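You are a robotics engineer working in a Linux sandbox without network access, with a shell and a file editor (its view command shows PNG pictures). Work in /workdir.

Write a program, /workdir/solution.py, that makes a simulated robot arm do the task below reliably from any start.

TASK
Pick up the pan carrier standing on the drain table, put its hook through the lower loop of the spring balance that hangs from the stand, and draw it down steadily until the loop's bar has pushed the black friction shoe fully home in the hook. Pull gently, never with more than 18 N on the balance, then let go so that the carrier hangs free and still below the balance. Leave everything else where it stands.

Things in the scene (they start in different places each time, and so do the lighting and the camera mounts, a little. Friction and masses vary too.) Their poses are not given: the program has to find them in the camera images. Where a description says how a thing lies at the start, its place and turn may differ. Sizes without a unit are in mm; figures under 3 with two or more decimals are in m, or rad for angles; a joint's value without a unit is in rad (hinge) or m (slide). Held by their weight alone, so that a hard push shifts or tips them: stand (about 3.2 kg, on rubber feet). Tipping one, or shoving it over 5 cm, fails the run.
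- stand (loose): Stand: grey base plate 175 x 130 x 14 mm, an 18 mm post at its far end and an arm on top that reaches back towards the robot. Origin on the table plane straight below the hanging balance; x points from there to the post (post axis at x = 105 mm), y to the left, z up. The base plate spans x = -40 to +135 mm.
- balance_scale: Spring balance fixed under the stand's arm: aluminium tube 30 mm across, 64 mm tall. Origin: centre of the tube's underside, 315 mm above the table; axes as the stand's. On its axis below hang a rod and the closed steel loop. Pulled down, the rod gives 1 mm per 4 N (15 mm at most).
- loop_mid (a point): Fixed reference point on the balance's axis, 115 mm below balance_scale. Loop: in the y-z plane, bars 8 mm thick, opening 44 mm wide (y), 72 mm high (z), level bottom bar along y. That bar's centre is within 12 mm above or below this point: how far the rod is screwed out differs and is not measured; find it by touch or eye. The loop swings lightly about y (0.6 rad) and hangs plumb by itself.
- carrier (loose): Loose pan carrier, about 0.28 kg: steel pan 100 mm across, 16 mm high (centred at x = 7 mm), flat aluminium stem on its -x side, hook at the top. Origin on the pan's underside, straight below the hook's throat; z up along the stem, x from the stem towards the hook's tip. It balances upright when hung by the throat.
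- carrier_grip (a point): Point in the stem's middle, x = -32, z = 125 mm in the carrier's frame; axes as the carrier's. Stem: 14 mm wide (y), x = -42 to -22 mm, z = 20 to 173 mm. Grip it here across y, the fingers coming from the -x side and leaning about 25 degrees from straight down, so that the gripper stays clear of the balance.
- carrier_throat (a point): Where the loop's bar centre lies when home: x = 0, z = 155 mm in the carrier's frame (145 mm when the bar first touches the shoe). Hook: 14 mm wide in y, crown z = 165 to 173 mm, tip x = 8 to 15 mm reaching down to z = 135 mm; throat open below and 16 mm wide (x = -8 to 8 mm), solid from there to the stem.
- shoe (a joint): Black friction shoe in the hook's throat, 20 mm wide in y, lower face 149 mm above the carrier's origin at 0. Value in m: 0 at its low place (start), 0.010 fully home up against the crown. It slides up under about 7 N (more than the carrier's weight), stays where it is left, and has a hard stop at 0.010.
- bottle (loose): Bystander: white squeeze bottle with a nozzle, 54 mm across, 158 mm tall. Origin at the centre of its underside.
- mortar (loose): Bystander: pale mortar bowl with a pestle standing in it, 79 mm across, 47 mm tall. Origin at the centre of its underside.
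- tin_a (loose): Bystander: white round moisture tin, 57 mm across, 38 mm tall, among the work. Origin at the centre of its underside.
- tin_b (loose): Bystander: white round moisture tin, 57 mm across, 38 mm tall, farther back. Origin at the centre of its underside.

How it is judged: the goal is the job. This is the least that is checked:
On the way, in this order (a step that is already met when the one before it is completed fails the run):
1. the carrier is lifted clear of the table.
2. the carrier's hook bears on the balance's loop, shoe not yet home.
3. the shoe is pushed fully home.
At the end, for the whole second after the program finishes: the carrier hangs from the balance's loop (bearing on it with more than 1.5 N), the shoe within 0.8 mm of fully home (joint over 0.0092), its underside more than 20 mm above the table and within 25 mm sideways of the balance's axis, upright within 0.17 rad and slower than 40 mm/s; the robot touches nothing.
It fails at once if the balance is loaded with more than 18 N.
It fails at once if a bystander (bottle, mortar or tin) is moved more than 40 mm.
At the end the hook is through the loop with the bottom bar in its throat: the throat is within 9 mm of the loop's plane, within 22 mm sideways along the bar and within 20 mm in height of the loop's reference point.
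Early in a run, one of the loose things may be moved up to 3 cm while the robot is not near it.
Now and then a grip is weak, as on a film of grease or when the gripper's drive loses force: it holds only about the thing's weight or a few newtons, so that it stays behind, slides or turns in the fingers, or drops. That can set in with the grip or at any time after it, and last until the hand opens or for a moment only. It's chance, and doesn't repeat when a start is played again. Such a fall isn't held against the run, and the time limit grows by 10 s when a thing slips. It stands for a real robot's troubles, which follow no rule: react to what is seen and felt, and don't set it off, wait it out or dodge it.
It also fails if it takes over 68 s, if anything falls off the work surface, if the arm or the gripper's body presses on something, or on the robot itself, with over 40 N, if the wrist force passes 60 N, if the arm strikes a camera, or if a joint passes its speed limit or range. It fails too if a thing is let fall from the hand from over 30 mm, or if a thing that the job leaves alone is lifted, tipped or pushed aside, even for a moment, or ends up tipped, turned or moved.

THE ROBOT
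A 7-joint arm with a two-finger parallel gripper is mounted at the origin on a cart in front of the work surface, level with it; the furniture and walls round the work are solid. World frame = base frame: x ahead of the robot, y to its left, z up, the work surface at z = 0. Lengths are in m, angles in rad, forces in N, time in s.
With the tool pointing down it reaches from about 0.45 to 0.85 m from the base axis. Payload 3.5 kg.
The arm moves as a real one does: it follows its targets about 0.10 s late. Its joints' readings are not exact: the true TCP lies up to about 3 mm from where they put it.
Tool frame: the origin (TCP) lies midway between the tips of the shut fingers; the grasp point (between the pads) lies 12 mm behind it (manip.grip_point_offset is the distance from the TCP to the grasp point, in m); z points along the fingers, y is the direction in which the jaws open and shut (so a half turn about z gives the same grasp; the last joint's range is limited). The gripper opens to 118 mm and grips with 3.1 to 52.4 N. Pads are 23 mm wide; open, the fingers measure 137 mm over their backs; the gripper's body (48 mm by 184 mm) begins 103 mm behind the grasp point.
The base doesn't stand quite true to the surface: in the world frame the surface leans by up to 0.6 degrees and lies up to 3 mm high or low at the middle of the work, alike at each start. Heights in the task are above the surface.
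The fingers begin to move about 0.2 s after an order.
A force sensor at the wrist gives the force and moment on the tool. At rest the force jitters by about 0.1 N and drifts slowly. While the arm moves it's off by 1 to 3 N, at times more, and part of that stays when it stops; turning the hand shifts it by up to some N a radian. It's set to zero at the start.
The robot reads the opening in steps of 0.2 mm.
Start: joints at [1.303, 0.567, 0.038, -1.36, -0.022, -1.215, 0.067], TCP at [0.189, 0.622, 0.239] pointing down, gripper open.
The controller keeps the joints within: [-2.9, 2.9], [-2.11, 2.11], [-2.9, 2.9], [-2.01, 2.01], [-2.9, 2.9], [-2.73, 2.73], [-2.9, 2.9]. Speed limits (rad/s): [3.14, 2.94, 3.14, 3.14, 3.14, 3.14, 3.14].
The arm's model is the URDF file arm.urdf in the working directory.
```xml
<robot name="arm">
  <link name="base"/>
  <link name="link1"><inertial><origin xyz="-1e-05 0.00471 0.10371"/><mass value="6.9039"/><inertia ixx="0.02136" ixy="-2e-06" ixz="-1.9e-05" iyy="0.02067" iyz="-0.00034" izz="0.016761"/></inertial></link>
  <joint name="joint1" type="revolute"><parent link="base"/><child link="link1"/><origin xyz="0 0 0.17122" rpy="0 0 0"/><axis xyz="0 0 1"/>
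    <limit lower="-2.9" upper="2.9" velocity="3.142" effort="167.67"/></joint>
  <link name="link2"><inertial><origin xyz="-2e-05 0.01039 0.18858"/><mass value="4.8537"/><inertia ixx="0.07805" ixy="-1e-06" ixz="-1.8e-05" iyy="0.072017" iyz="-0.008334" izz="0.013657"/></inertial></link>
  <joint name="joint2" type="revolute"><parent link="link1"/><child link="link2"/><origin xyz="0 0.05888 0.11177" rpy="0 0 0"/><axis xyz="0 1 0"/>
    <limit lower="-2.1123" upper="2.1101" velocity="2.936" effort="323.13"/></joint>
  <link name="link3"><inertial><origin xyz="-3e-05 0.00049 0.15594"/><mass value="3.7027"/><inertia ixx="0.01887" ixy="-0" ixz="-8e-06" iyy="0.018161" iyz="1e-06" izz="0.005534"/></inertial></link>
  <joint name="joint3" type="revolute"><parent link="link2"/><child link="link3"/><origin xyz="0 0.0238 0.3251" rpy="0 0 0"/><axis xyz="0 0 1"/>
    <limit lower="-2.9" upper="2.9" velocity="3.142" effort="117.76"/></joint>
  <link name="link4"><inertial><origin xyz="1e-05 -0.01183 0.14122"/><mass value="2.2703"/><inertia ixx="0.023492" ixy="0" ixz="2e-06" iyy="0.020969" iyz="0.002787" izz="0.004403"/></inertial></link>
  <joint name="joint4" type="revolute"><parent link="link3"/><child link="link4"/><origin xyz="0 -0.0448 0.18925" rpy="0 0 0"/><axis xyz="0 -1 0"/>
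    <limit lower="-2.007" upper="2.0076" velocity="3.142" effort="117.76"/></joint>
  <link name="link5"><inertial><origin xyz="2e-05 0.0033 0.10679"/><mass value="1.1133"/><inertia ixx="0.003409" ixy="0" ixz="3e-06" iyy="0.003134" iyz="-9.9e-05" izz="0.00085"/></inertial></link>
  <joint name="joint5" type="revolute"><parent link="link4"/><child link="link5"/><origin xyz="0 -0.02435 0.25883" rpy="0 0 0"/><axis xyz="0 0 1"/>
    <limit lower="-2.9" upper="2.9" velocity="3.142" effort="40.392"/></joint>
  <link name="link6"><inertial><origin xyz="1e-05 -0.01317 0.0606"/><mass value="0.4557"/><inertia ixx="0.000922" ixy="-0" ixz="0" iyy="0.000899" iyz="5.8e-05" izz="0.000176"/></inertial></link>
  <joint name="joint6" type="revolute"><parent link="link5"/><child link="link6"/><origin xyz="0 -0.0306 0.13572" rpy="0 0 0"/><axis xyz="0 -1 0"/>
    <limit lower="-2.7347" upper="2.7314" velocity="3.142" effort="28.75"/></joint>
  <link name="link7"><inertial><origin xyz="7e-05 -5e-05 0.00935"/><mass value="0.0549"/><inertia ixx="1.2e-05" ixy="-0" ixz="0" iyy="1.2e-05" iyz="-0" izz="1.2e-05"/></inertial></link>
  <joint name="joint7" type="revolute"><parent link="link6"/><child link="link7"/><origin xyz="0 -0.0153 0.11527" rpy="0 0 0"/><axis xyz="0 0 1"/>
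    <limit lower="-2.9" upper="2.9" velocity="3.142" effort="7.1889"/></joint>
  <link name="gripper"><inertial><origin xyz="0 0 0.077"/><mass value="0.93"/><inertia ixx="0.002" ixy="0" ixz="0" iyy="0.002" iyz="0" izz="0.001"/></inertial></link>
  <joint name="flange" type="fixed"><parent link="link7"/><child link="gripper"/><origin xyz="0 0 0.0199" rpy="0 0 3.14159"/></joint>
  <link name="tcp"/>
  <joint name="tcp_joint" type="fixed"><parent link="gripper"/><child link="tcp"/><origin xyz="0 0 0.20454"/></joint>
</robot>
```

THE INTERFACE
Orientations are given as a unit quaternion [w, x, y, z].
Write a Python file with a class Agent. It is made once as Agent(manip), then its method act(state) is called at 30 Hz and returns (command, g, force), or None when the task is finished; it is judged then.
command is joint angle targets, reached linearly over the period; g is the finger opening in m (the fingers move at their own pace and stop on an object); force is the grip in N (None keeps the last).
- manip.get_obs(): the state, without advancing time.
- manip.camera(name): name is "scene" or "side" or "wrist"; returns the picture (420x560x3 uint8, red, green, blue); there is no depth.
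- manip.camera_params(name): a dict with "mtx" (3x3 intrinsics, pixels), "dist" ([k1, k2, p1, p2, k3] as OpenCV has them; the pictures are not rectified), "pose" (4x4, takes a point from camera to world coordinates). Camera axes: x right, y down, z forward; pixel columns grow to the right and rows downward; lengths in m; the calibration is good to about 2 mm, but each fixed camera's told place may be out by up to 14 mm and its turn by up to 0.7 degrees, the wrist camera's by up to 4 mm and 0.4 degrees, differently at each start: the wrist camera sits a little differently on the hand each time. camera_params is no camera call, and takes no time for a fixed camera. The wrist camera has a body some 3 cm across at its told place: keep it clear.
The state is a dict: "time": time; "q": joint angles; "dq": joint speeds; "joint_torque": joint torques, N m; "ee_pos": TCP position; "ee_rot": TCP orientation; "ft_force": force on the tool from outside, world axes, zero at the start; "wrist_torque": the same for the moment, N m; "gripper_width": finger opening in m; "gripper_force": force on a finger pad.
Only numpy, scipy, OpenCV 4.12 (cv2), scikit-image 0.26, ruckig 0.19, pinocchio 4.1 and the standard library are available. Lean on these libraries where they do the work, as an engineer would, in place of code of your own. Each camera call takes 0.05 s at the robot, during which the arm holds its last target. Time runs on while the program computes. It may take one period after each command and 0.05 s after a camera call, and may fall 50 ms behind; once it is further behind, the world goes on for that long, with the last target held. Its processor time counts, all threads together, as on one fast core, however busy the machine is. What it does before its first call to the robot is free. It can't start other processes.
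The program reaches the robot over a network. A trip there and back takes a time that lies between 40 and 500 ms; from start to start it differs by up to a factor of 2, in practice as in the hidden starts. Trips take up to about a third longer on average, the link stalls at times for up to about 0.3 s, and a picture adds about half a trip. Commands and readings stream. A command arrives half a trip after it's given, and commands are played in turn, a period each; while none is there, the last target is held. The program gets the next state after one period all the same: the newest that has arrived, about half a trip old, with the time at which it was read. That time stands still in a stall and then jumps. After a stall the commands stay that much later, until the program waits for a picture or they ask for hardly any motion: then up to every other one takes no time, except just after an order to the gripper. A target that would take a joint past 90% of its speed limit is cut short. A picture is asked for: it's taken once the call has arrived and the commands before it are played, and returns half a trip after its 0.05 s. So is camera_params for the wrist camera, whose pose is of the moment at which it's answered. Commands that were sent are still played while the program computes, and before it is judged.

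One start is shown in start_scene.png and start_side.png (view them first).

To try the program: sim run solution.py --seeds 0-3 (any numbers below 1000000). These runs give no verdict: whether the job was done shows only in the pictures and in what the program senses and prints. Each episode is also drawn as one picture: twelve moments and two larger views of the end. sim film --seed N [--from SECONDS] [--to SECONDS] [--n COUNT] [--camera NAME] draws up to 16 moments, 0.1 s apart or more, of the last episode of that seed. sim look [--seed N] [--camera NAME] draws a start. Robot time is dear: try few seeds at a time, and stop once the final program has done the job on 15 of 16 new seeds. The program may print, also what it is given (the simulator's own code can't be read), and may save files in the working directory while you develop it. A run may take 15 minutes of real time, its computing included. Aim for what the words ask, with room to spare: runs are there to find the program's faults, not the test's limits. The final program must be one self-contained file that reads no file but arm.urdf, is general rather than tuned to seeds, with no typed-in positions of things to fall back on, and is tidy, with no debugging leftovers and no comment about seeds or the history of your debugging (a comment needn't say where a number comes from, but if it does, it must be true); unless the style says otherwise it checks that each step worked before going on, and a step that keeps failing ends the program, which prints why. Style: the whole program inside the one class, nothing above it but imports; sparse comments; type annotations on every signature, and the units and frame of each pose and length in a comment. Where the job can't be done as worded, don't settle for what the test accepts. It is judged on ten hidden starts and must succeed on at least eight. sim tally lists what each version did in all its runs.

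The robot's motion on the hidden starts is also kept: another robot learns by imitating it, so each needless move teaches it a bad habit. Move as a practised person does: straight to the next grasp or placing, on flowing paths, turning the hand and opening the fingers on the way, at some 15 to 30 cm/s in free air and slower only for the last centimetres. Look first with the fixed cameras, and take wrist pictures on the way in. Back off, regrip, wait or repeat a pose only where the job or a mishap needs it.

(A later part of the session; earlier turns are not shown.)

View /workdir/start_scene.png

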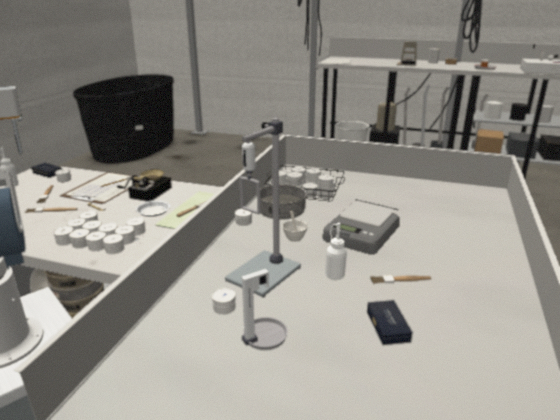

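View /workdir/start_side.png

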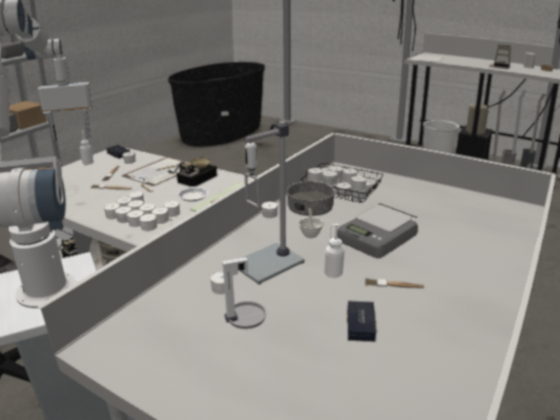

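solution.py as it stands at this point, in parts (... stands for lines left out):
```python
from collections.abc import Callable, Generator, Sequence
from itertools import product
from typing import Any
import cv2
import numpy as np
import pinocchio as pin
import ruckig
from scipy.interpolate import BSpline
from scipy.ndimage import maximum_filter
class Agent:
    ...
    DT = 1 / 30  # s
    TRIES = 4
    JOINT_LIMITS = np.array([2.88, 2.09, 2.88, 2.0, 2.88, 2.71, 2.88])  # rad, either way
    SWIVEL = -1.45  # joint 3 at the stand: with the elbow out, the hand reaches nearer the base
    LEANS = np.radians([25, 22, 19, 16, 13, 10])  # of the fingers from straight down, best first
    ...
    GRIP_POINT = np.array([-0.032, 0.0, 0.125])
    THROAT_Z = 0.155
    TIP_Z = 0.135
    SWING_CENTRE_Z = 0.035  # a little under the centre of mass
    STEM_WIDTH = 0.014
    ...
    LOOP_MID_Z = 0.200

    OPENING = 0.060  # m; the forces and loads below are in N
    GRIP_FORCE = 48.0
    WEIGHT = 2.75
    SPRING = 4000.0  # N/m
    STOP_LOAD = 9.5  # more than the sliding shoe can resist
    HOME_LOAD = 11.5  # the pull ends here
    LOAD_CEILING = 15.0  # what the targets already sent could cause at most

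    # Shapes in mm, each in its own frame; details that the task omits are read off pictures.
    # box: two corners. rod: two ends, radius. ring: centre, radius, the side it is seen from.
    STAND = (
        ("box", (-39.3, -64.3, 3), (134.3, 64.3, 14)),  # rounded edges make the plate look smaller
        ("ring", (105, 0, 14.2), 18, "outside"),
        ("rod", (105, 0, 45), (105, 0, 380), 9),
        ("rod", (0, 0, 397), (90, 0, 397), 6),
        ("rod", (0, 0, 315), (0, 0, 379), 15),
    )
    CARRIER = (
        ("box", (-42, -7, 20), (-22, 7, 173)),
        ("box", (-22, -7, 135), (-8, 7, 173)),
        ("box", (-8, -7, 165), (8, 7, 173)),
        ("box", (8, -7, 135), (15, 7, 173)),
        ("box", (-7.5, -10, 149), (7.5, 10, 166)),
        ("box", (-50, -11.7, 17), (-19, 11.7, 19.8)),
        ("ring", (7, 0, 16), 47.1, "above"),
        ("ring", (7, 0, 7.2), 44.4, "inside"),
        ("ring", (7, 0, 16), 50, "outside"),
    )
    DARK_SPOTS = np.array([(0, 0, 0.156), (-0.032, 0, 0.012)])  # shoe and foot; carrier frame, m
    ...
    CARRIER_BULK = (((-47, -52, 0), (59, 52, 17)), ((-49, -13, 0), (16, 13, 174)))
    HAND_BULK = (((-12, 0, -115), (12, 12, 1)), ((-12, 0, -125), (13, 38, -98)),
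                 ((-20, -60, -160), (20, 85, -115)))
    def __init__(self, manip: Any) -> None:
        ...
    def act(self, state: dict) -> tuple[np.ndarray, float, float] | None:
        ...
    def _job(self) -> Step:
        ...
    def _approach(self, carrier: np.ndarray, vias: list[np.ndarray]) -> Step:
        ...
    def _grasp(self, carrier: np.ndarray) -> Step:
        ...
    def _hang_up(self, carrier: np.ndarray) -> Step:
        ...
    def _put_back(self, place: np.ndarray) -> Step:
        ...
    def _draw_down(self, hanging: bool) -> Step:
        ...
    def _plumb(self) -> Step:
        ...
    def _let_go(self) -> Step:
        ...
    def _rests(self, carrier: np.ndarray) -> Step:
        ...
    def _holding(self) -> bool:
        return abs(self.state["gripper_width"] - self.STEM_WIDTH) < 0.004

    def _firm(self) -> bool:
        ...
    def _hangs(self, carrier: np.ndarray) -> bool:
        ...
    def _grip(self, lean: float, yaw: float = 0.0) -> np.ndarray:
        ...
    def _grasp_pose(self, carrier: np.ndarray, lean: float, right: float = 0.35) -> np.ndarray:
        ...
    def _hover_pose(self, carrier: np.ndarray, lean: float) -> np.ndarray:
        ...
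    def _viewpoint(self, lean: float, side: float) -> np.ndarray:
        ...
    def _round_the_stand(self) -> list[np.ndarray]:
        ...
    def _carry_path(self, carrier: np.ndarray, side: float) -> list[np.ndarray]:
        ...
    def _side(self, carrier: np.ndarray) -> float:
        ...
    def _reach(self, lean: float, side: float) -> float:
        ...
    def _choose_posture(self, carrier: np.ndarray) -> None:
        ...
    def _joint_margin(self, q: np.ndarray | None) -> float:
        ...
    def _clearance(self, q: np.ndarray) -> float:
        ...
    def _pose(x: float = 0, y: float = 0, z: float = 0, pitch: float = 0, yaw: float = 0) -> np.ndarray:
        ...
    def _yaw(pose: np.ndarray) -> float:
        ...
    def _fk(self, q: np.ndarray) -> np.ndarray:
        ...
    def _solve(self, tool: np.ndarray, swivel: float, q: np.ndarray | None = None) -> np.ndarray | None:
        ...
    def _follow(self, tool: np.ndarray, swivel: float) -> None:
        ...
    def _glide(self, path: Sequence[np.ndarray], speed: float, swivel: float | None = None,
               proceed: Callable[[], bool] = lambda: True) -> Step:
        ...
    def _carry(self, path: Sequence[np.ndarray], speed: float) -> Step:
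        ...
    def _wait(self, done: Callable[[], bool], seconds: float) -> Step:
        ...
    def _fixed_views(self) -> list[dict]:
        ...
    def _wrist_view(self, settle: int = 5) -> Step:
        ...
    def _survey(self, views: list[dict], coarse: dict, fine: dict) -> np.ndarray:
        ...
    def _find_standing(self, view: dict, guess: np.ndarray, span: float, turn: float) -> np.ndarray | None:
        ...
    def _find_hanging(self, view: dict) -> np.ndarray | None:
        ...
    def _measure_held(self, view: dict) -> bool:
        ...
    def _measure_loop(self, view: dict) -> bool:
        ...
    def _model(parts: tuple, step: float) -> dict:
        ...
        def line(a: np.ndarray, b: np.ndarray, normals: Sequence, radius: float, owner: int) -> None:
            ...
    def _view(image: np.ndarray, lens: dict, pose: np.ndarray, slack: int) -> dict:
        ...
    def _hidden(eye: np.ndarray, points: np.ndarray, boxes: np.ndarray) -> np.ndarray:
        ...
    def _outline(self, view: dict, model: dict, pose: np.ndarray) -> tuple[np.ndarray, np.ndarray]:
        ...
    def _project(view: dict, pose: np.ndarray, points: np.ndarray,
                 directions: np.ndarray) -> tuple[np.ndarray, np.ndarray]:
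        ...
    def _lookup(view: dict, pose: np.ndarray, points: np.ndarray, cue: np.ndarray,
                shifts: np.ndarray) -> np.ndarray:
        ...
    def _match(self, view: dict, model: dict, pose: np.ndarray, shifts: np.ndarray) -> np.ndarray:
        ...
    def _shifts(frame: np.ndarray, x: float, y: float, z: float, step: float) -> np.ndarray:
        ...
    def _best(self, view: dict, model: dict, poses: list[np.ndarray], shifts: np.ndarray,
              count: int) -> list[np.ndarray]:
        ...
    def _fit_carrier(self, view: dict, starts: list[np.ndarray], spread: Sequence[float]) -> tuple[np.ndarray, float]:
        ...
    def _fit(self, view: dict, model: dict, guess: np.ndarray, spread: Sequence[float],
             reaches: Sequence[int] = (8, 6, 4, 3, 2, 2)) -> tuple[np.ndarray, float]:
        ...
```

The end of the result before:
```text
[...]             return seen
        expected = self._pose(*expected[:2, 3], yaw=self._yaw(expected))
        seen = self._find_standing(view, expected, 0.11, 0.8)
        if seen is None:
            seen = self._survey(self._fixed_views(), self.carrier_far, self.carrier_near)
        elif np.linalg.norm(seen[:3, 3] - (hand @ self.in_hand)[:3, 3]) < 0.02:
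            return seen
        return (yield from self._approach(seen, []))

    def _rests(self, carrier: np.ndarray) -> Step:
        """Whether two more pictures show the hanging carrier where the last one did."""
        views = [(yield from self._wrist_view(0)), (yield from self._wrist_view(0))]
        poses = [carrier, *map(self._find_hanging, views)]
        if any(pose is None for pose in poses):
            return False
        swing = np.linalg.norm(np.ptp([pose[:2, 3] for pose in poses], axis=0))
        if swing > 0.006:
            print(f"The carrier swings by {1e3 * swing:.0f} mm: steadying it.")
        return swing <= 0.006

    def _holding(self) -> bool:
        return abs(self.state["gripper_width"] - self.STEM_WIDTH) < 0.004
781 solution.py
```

```bash
cd /workdir; python - <<'E'
s=open('solution.py').read()
a="        return abs(self.state[\"gripper_width\"] - self.STEM_WIDTH) < 0.004\n"
assert a in s
s=s.replace(a,"        return -0.004 < self.state[\"gripper_width\"] - self.STEM_WIDTH < 0.008\n")
s=s.replace("# what the targets already sent could cause at most","# bound on what the targets already sent can cause")
open('solution.py','w').write(s)
E
sed -n 300,560p solution.py; sim run solution.py --seeds 100-107
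```

```text
        return -0.004 < self.state["gripper_width"] - self.STEM_WIDTH < 0.008

    def _firm(self) -> bool:
        return self._holding() and self.state["gripper_force"] > 0.6 * self.GRIP_FORCE

    def _hangs(self, carrier: np.ndarray) -> bool:
        """Whether a carrier at this world pose has its throat at the loop's bar."""
        if self.bar is None:
            return False
        throat = np.linalg.inv(self.bar) @ carrier @ [0, 0, self.THROAT_Z, 1]
        return bool(np.all(np.abs(throat[:3] - [0, 0, 0.002]) < [0.018, 0.020, 0.014]))

    # ---- Planning ----

    def _grip(self, lean: float, yaw: float = 0.0) -> np.ndarray:
        """Pose of the gripping tool in the carrier's frame."""
        return self._pose(*self.GRIP_POINT, np.pi - lean, yaw) @ self._pose(z=self.manip.grip_point_offset)

    def _grasp_pose(self, carrier: np.ndarray, lean: float, right: float = 0.35) -> np.ndarray:
        """Tool pose for the stem of a carrier at the given pose.

        Joint 7 lets the hand head at most `right` rad to the right of the arm's bearing;
        a carrier turned a little farther is squared up by the closing fingers.
        """
        excess = np.arctan2(carrier[1, 3], carrier[0, 3]) - right - self._yaw(carrier)
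        return carrier @ self._grip(lean, max(excess, 0.0))

    def _hover_pose(self, carrier: np.ndarray, lean: float) -> np.ndarray:
        """Tool pose 10 cm short of the grasp, where joint 7 has less room."""
        return self._grasp_pose(carrier, lean, 0.2) @ self._pose(z=-0.10)

    def _viewpoint(self, lean: float, side: float) -> np.ndarray:
        """Carrier pose beside the loop from which the wrist camera sees the bar past the fingers."""
        back = 0.035  # m in front of the loop; `eye` is in the carrier's frame
        eye = (self._grip(lean) @ self.camera_mount)[:3, 3]
        height = self.LOOP_MID_Z + (back - eye[0]) / np.tan(lean + 0.49) - eye[2]
        return self.stand @ self._pose(-back, 0.11 * side, height)

    def _round_the_stand(self) -> list[np.ndarray]:
        """Way point, high on the robot's side of the stand, for the hand's first move."""
        radius = np.clip(np.hypot(*self.stand[:2, 3]) - 0.20, 0.31, 0.45)
        bearing = np.arctan2(self.stand[1, 3], self.stand[0, 3]) + 0.3
        return [self._pose(radius * np.cos(bearing), radius * np.sin(bearing), 0.42)]

    def _carry_path(self, carrier: np.ndarray, side: float) -> list[np.ndarray]:
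        """Carrier way points: straight up, then round the front of the balance to the viewpoint."""
        goal = self._viewpoint(self.lean, side)
        x, y, z = (np.linalg.inv(self.stand) @ carrier)[:3, 3]  # stand frame, m, as are the corners
        height = (np.linalg.inv(self.stand) @ goal)[2, 3]
        if abs(y) < 0.06 and x > -0.04:  # under the loop: back out before rising
            corners = [(x, y, z + 0.01), (-0.06, y, z + 0.01), (-0.06, y, height)]
        else:
            corners = [(x, y, 0.5 * height), (x, y, height)]
            if x > -0.02:
                corners.append((-0.05, side * min(abs(y), 0.17), height))
        return [self.stand @ self._pose(*corner) for corner in corners] + [goal]

    def _side(self, carrier: np.ndarray) -> float:
        """+1 if the carrier is to the stand's left, -1 if to its right or under it."""
        return 1.0 if (np.linalg.inv(self.stand) @ carrier)[1, 3] > 0.06 else -1.0

    def _reach(self, lean: float, side: float) -> float:
        """Least joint margin in rad while a carrier gripped at this lean is hung up."""
        poses = (self.stand @ self._pose(z=0.03), self.stand @ self._pose(x=-0.035, z=0.074),
                 self._viewpoint(lean, side))
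        return min(self._joint_margin(self._solve(pose @ self._grip(lean), self.SWIVEL))
                   for pose in poses) - 0.005

    def _choose_posture(self, carrier: np.ndarray) -> None:
        """Picks the largest lean, and an elbow swivel, that leave room at the grasp and the loop."""
        options = []
        for lean in self.LEANS:
            # The stand may yet turn out nearer than it seems, hence the wider margin there.
            at_loop = self._reach(lean, self._side(carrier)) / 0.08
            tools = self._grasp_pose(carrier, lean), self._hover_pose(carrier, lean)
            for swivel in (-1.6, -1.4, -1.2, -1.0):
                qs = [self._solve(tool, swivel) for tool in tools]
                room = min(at_loop, 1.0, *((self._joint_margin(q) - 0.01) / 0.03 for q in qs))
                reachable = room > 0
                if reachable:
                    room = min(room, *(self._clearance(q) / 0.045 for q in qs))
                options.append((reachable, room + 0.3 * lean - 0.02 * abs(swivel - self.SWIVEL), lean, swivel))
        *_, self.lean, self.swivel = max(options)

    def _joint_margin(self, q: np.ndarray | None) -> float:
        return -1.0 if q is None else float(np.min(self.JOINT_LIMITS - np.abs(q)))

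    def _clearance(self, q: np.ndarray) -> float:
        """Gap in m between the stand and the forearm or hand, both taken as strings of balls."""
        hand = self._fk(q)
        joints = np.array([self.arm_data.oMi[i].translation for i in (4, 5, 6, 7)])
        forearm = np.linspace(joints[:-1], joints[1:], 6).reshape(-1, 3)
        # The hand's balls are in the tool frame, the outline in the stand's; m.
        body = np.array([(0, y, z, 1) for y in np.linspace(-0.07, 0.07, 5) for z in (-0.14, -0.18)]
                        + [(0, y, -0.03, 1) for y in (-0.02, 0.02)] + [(*self.camera_mount[:3, 3], 1)])
        outline = np.array([(0, 0, 0.2, 1), (0, 0, 0.4, 1), (0.105, 0, 0.41, 1), (0.105, 0, 0, 1)])
        stand = np.linspace(outline[:-1], outline[1:], 12).reshape(-1, 4) @ self.stand[:3].T
        return min(np.linalg.norm(balls[:, None] - stand, axis=2).min() - radius - 0.015
                   for balls, radius in ((forearm, 0.06), (body @ hand[:3].T, 0.033)))

    # ---- Motion ----

    @staticmethod
    def _pose(x: float = 0, y: float = 0, z: float = 0, pitch: float = 0, yaw: float = 0) -> np.ndarray:
        pose = np.eye(4)
        pose[:3, :3] = pin.rpy.rpyToMatrix(0.0, float(pitch), float(yaw))
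        pose[:3, 3] = x, y, z
        return pose

    @staticmethod
    def _yaw(pose: np.ndarray) -> float:
        return float(np.arctan2(pose[1, 0], pose[0, 0]))

    def _fk(self, q: np.ndarray) -> np.ndarray:
        pin.framesForwardKinematics(self.arm, self.arm_data, q)
        return self.arm_data.oMf[self.tcp_frame].homogeneous

    def _solve(self, tool: np.ndarray, swivel: float, q: np.ndarray | None = None) -> np.ndarray | None:
        """Joint angles for a tool pose with joint 3 at `swivel`, starting from `q` if given."""
        if q is None:
            bearing = np.arctan2(tool[1, 3], tool[0, 3])
            q = [bearing - 0.55 * swivel, 0.6 - 0.3 * swivel, 0, -1.8, -swivel, -1.0, np.pi + swivel]
        q = np.array(q)
        q[2] = swivel
        free = [0, 1, 3, 4, 5, 6]
        for _ in range(25):
            now = self._fk(q)
            error = np.r_[tool[:3, 3] - now[:3, 3], pin.log3(tool[:3, :3] @ now[:3, :3].T)]
            if np.abs(error).max() < 1e-5:
                return q
            jac = pin.computeFrameJacobian(
                self.arm, self.arm_data, q, self.tcp_frame, pin.LOCAL_WORLD_ALIGNED)[:, free]
            step = np.linalg.solve(jac.T @ jac + 1e-6 * np.eye(6), jac.T @ error)
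            q[free] += step * min(1.0, 0.4 / np.abs(step).max())
        return None

    def _follow(self, tool: np.ndarray, swivel: float) -> None:
        q = self._solve(tool, swivel, self.q)
        if self._joint_margin(q) < 0 or np.abs(q - self.q).max() > 2.6 * self.DT:
            raise RuntimeError(f"the arm cannot follow its path at {tool[:3, 3].round(3)}")
        self.q = q

    def _glide(self, path: Sequence[np.ndarray], speed: float, swivel: float | None = None,
               proceed: Callable[[], bool] = lambda: True) -> Step:
        """Moves the tool to the last pose of `path`, rounding the positions of those before it.

        `speed` is in m/s. Brakes and returns False as soon as `proceed` fails.
        """
        start, goal = self._fk(self.q), path[-1]
        corners = np.array([pose[:3, 3] for pose in (start, *path)])
        degree = min(2, len(path))
        knots = np.r_[[0] * degree, np.linspace(0, 1, len(corners) - degree + 1), [1] * degree]
        curve = BSpline(knots, corners, degree)(np.linspace(0, 1, 400))
        arc = np.r_[0, np.cumsum(np.linalg.norm(np.diff(curve, axis=0), axis=1))]
        if arc[-1] < 1e-4:
            return True

        # Headings are counted from the arm's bearing, so the turn stays within joint 7's range.
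        bearings = np.arctan2(corners[[0, -1], 1], corners[[0, -1], 0])
        yaws = np.array([self._yaw(start), self._yaw(goal)])
        headings = bearings + (yaws - bearings + 1.5 * np.pi) % (2 * np.pi)
        turn = np.array([0, 0, headings[1] - headings[0]])
        tilt = pin.log3(pin.exp3(-turn) @ goal[:3, :3] @ start[:3, :3].T)
        swivels = self.q[2], self.q[2] if swivel is None else swivel

        # Progress runs from 0 to 1; a large turn on a short path counts as extra length.
        length = max(arc[-1], 0.15 * abs(turn[2]), 0.2 * np.linalg.norm(tilt), 0.15 * np.ptp(swivels))
        timer, plan, now = ruckig.Ruckig(1, self.DT), ruckig.InputParameter(1), ruckig.OutputParameter(1)
        plan.current_position, plan.target_position = [0.0], [1.0]
        plan.max_velocity = [speed / length]
        plan.max_acceleration = [2.0 * max(speed, 0.1) / length]
        plan.max_jerk = [8.0 * max(speed, 0.1) / length]
        going, status = True, ruckig.Result.Working
        while status == ruckig.Result.Working:
            if going and not proceed():
                going, plan.control_interface = False, ruckig.ControlInterface.Velocity
            status = timer.update(plan, now)
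            now.pass_to_input(plan)
            u = min(now.new_position[0], 1.0)
            tool = self._pose(*(np.interp(u * arc[-1], arc, axis) for axis in curve.T))
            tool[:3, :3] = pin.exp3(turn * u) @ pin.exp3(tilt * u) @ start[:3, :3]
            self._follow(tool, np.interp(u ** 2, (0, 1), swivels))
            yield
        return going

    def _carry(self, path: Sequence[np.ndarray], speed: float) -> Step:
        """As _glide, for poses of the held carrier; stops if it leaves the fingers."""
        to_tool = np.linalg.inv(self.in_hand)
        held = yield from self._glide([pose @ to_tool for pose in path], speed, self.SWIVEL, self._holding)
        if not held:
            print("The carrier has left the fingers.")
        return held

    def _wait(self, done: Callable[[], bool], seconds: float) -> Step:
        for _ in range(round(seconds / self.DT)):
            if done():
                return True
            yield
        return False

    # ---- Finding things ----

    def _fixed_views(self) -> list[dict]:
        views = []
        for name in ("scene", "side"):
            lens = self.manip.camera_params(name)
            views.append(self._view(self.manip.camera(name), lens, lens["pose"], 1))
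        return views

    def _wrist_view(self, settle: int = 5) -> Step:
        """Takes a wrist picture after `settle` periods at rest."""
        for _ in range(settle):
            yield
        image = self.manip.camera("wrist")
        self.state = self.manip.get_obs()
        hand = self._fk(self.state["q"])
        view = self._view(image, self.lens, hand @ self.camera_mount, 3)
        half = np.array(self.HAND_BULK) / 1000 + [0, self.state["gripper_width"] / 2, 0]
        view["hand"] = hand
        view["blockers"] = [(hand, np.concatenate([half, half * [1, -1, 1]]))]
        return view

    def _survey(self, views: list[dict], coarse: dict, fine: dict) -> np.ndarray:
        """Searches the arm's reach for a thing that stands on the table, facing roughly outward."""
        grid = np.stack(np.meshgrid(np.arange(0.1, 0.9, 0.01), np.arange(-0.8, 0.8, 0.01), [0.0]), -1)[:, :, 0]
        radius, bearing = np.linalg.norm(grid, axis=2), np.arctan2(grid[..., 1], grid[..., 0])
        allowed = (radius > 0.42) & (radius < 0.85)
        if coarse is self.carrier_far and self.bar is None:
            allowed &= np.linalg.norm(grid - (self.stand @ [0.05, 0, 0, 1])[:3], axis=2) > 0.10
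        yaws = np.arange(-2.0, 2.01, 0.2)
        scores = np.zeros((len(views), len(yaws), *radius.shape), np.float32)
        for (i, view), (j, yaw) in product(enumerate(views), enumerate(yaws)):
            cells = allowed & (np.abs(yaw - bearing) < 1.0)
            centre = grid[cells].mean(0)
            pose, shifts = self._pose(*centre, yaw=yaw), grid[cells] - centre
            scores[i, j][cells] = self._match(view, coarse, pose, shifts)
            if coarse is self.carrier_far:
                scores[i, j][cells] += 0.4 * self._lookup(view, pose, self.DARK_SPOTS, np.full(2, 8), shifts)

        # The cameras' told poses disagree by some centimetres, so each gets a fit of its own.
        total = (maximum_filter(scores, (1, 3, 7, 7)) + 0.2 * scores).sum(0)
        peak = np.unravel_index(total.argmax(), total.shape)
        window = tuple(slice(max(at - half, 0), at + half + 1) for at, half in zip(peak, (1, 3, 3)))
        fits = []
        for view, score in zip(views, scores):
            j, row, column = np.unravel_index(score[window].argmax(), score[window].shape)
            guess = self._pose(*grid[window[1:]][row, column], yaw=yaws[window[0]][j])
            fits.append(self._fit(view, fine, guess, (0.03, 0.03, 0.01, 0.01, 0.01, 0.3), (4, 3, 2, 2)))
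        if max(quality for _, quality in fits) < 0.35:
            name = "carrier" if coarse is self.carrier_far else "stand"
            raise RuntimeError(f"the fixed cameras do not find the {name} standing upright")
        x, y, yaw = np.mean([(*pose[:2, 3], self._yaw(pose)) for pose, _ in fits], axis=0)
        return self._pose(x, y, yaw=yaw)

    def _find_standing(self, view: dict, guess: np.ndarray, span: float, turn: float) -> np.ndarray | None:
        """Pose of a carrier on the table within `span` (m) and `turn` (rad) of the guess."""
        poses = [guess @ self._pose(yaw=yaw) for yaw in np.arange(-turn, turn + 0.01, 0.1)]
        starts = self._best(view, self.carrier_far, poses, self._shifts(guess, span, span, 0, 0.004), 3)
        pose, quality = self._fit_carrier(view, starts, (0.02, 0.02, 0.006, 0.01, 0.01, 0.2))
        if quality < 0.68:  # it may have landed on the base plate, or askew on its edge
            tilts = np.arange(-0.16, 0.17, 0.04)
seed 100: ran (22.26 s, 1.13 s of it while the program computed)
  peaks (forces smoothed over 0.04 s; joint_speed as a share of its limit): {'wrist_N': 8.68, 'joint_speed': 0.36}
  printed:
    Done: the carrier hangs still from the loop with its shoe home.
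seed 101: ran (31.9 s, 1.42 s of it while the program computed)
  peaks (forces smoothed over 0.04 s; joint_speed as a share of its limit): {'wrist_N': 10.12, 'joint_speed': 0.42}
  printed:
    The carrier has left the fingers.
    Done: the carrier hangs still from the loop with its shoe home.
seed 102: ran (23.81 s, 1.18 s of it while the program computed)
  peaks (forces smoothed over 0.04 s; joint_speed as a share of its limit): {'wrist_N': 9.86, 'joint_speed': 0.37}
  printed:
    Done: the carrier hangs still from the loop with its shoe home.
seed 103: ran (24.95 s, 1.23 s of it while the program computed)
  peaks (forces smoothed over 0.04 s; joint_speed as a share of its limit): {'wrist_N': 10.54, 'joint_speed': 0.27}
  printed:
    Done: the carrier hangs still from the loop with its shoe home.
seed 104: ran (24.47 s, 1.07 s of it while the program computed)
  peaks (forces smoothed over 0.04 s; joint_speed as a share of its limit): {'wrist_N': 10.5, 'joint_speed': 0.33}
  printed:
    Done: the carrier hangs still from the loop with its shoe home.
seed 105: ran (33.18 s, 1.5 s of it while the program computed)
  peaks (forces smoothed over 0.04 s; joint_speed as a share of its limit): {'wrist_N': 10.39, 'joint_speed': 0.3}
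  printed:
    The carrier has slipped in the fingers: setting it down.
    Done: the carrier hangs still from the loop with its shoe home.
seed 106: ran (22.81 s, 1.17 s of it while the program computed)
  peaks (forces smoothed over 0.04 s; joint_speed as a share of its limit): {'wrist_N': 10.7, 'joint_speed': 0.33}
  printed:
    Done: the carrier hangs still from the loop with its shoe home.
seed 107: ran (22.66 s, 1.13 s of it while the program computed)
  peaks (forces smoothed over 0.04 s; joint_speed as a share of its limit): {'wrist_N': 9.68, 'joint_speed': 0.42}
  printed:
    Done: the carrier hangs still from the loop with its shoe home.
seed 100 drawn, picture: /workdir/pics/film_48_100.png
seed 101 drawn, picture: /workdir/pics/film_48_101.png
seed 102 drawn, picture: /workdir/pics/film_48_102.png
seed 103 drawn, picture: /workdir/pics/film_48_103.png
seed 104 drawn, picture: /workdir/pics/film_48_104.png
seed 105 drawn, picture: /workdir/pics/film_48_105.png
seed 106 drawn, picture: /workdir/pics/film_48_106.png
seed 107 drawn, picture: /workdir/pics/film_48_107.png
8 run
```

View /workdir/pics/film_48_101.png

View /workdir/pics/film_48_105.png

```bash
cd /workdir; sim run solution.py --seeds 108-115 | grep -v drawn; cat > dev/ends.py <<'E'
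import cv2,glob,numpy as np
ims=[]
for s in range(100,116):
    im=cv2.imread(sorted(glob.glob('pics/film_*_%d.png'%s))[-1])[675:,600:]
    c=cv2.resize(im[90:400,170:420],None,fx=1.9,fy=1.9,interpolation=cv2.INTER_CUBIC); cv2.putText(c,str(s),(5,25),0,.8,(0,255,255),2); ims.append(c)
for k in (0,1): cv2.imwrite('pics/ends%d.png'%k,np.vstack([np.hstack(ims[8*k+i:8*k+i+4]) for i in (0,4)]))
E
python dev/ends.py
```

View /workdir/pics/ends0.png

View /workdir/pics/ends1.png

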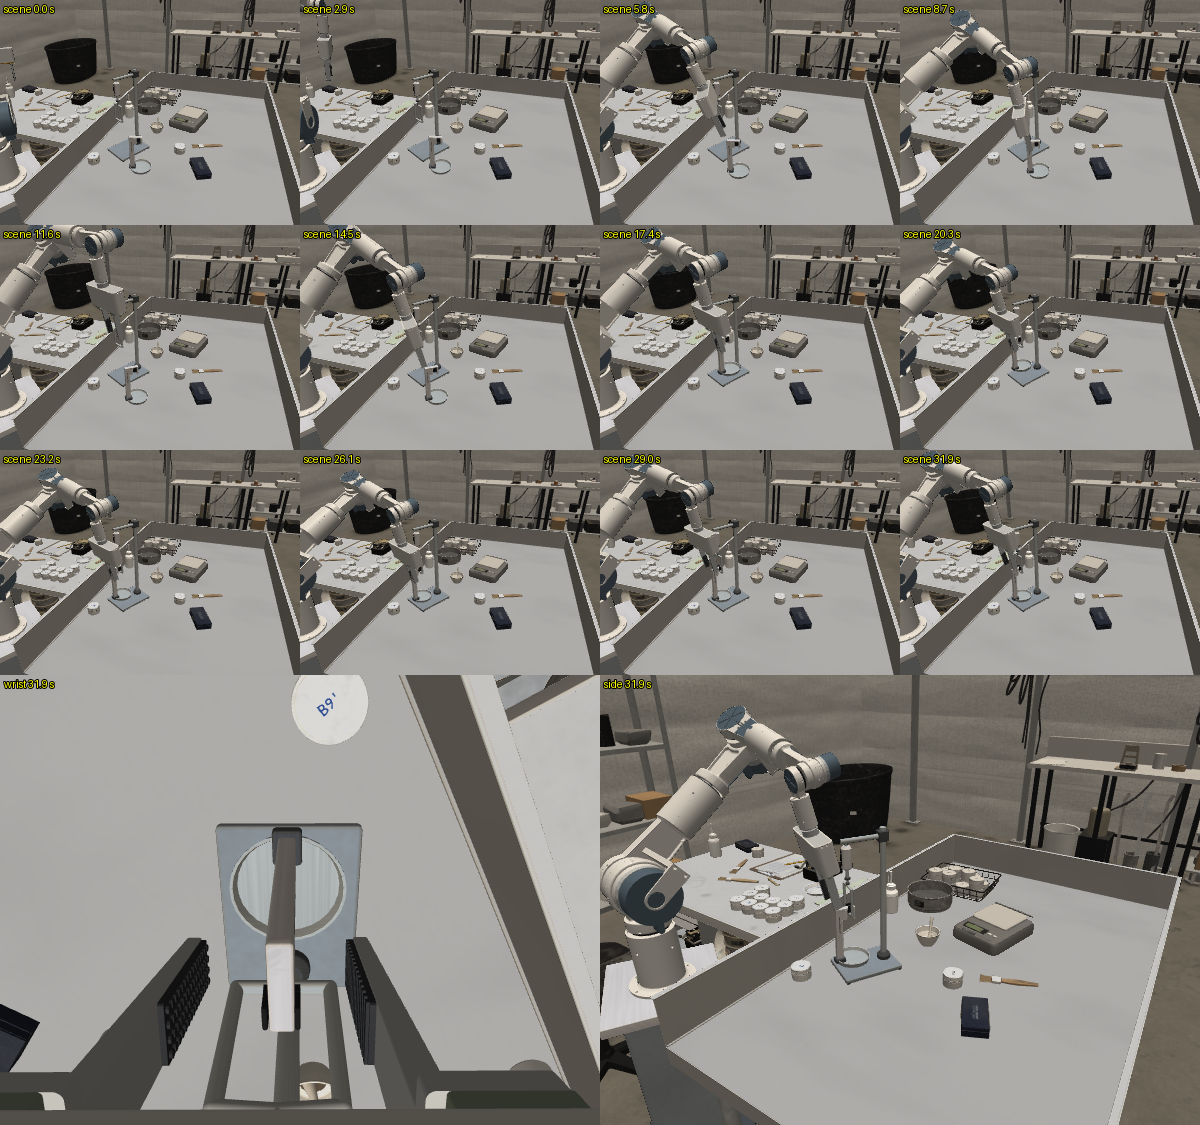

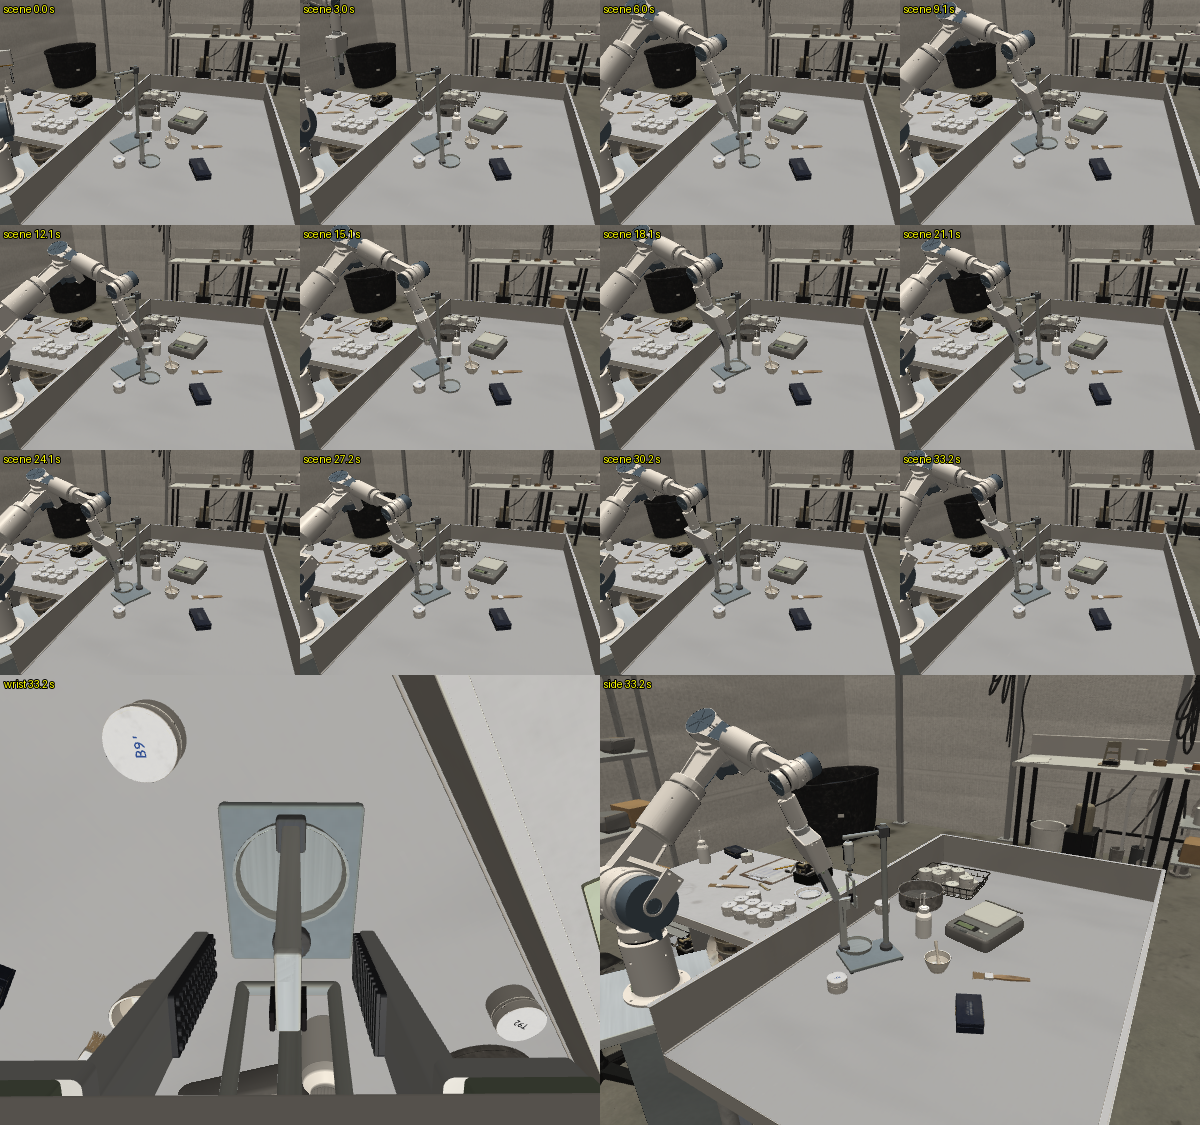

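```text
seed 108: ran (23.17 s, 1.14 s of it while the program computed)
  peaks (forces smoothed over 0.04 s; joint_speed as a share of its limit): {'wrist_N': 9.17, 'joint_speed': 0.43}
  printed:
    Done: the carrier hangs still from the loop with its shoe home.
seed 109: ran (24.93 s, 1.18 s of it while the program computed)
  peaks (forces smoothed over 0.04 s; joint_speed as a share of its limit): {'wrist_N': 9.63, 'joint_speed': 0.43}
  printed:
    Done: the carrier hangs still from the loop with its shoe home.
seed 110: ran (30.96 s, 1.52 s of it while the program computed)
  peaks (forces smoothed over 0.04 s; joint_speed as a share of its limit): {'wrist_N': 9.69, 'joint_speed': 0.43}
  printed:
    The carrier has slipped in the fingers: setting it down.
    Done: the carrier hangs still from the loop with its shoe home.
seed 111: ran (32.37 s, 1.52 s of it while the program computed)
  peaks (forces smoothed over 0.04 s; joint_speed as a share of its limit): {'wrist_N': 10.21, 'joint_speed': 0.37}
  printed:
    The carrier has slipped in the fingers: setting it down.
    Done: the carrier hangs still from the loop with its shoe home.
seed 112: ran (23.8 s, 1.16 s of it while the program computed)
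  peaks (forces smoothed over 0.04 s; joint_speed as a share of its limit): {'wrist_N': 10.07, 'joint_speed': 0.57}
  printed:
    Done: the carrier hangs still from the loop with its shoe home.
seed 113: ran (24.12 s, 1.23 s of it while the program computed)
  peaks (forces smoothed over 0.04 s; joint_speed as a share of its limit): {'wrist_N': 9.86, 'joint_speed': 0.33}
  printed:
    Done: the carrier hangs still from the loop with its shoe home.
seed 114: ran (21.7 s, 1.16 s of it while the program computed)
  peaks (forces smoothed over 0.04 s; joint_speed as a share of its limit): {'wrist_N': 10.57, 'joint_speed': 0.4}
  printed:
    Done: the carrier hangs still from the loop with its shoe home.
seed 115: ran (23.26 s, 1.11 s of it while the program computed)
  peaks (forces smoothed over 0.04 s; joint_speed as a share of its limit): {'wrist_N': 9.53, 'joint_speed': 0.33}
  printed:
    Done: the carrier hangs still from the loop with its shoe home.
8 run
```

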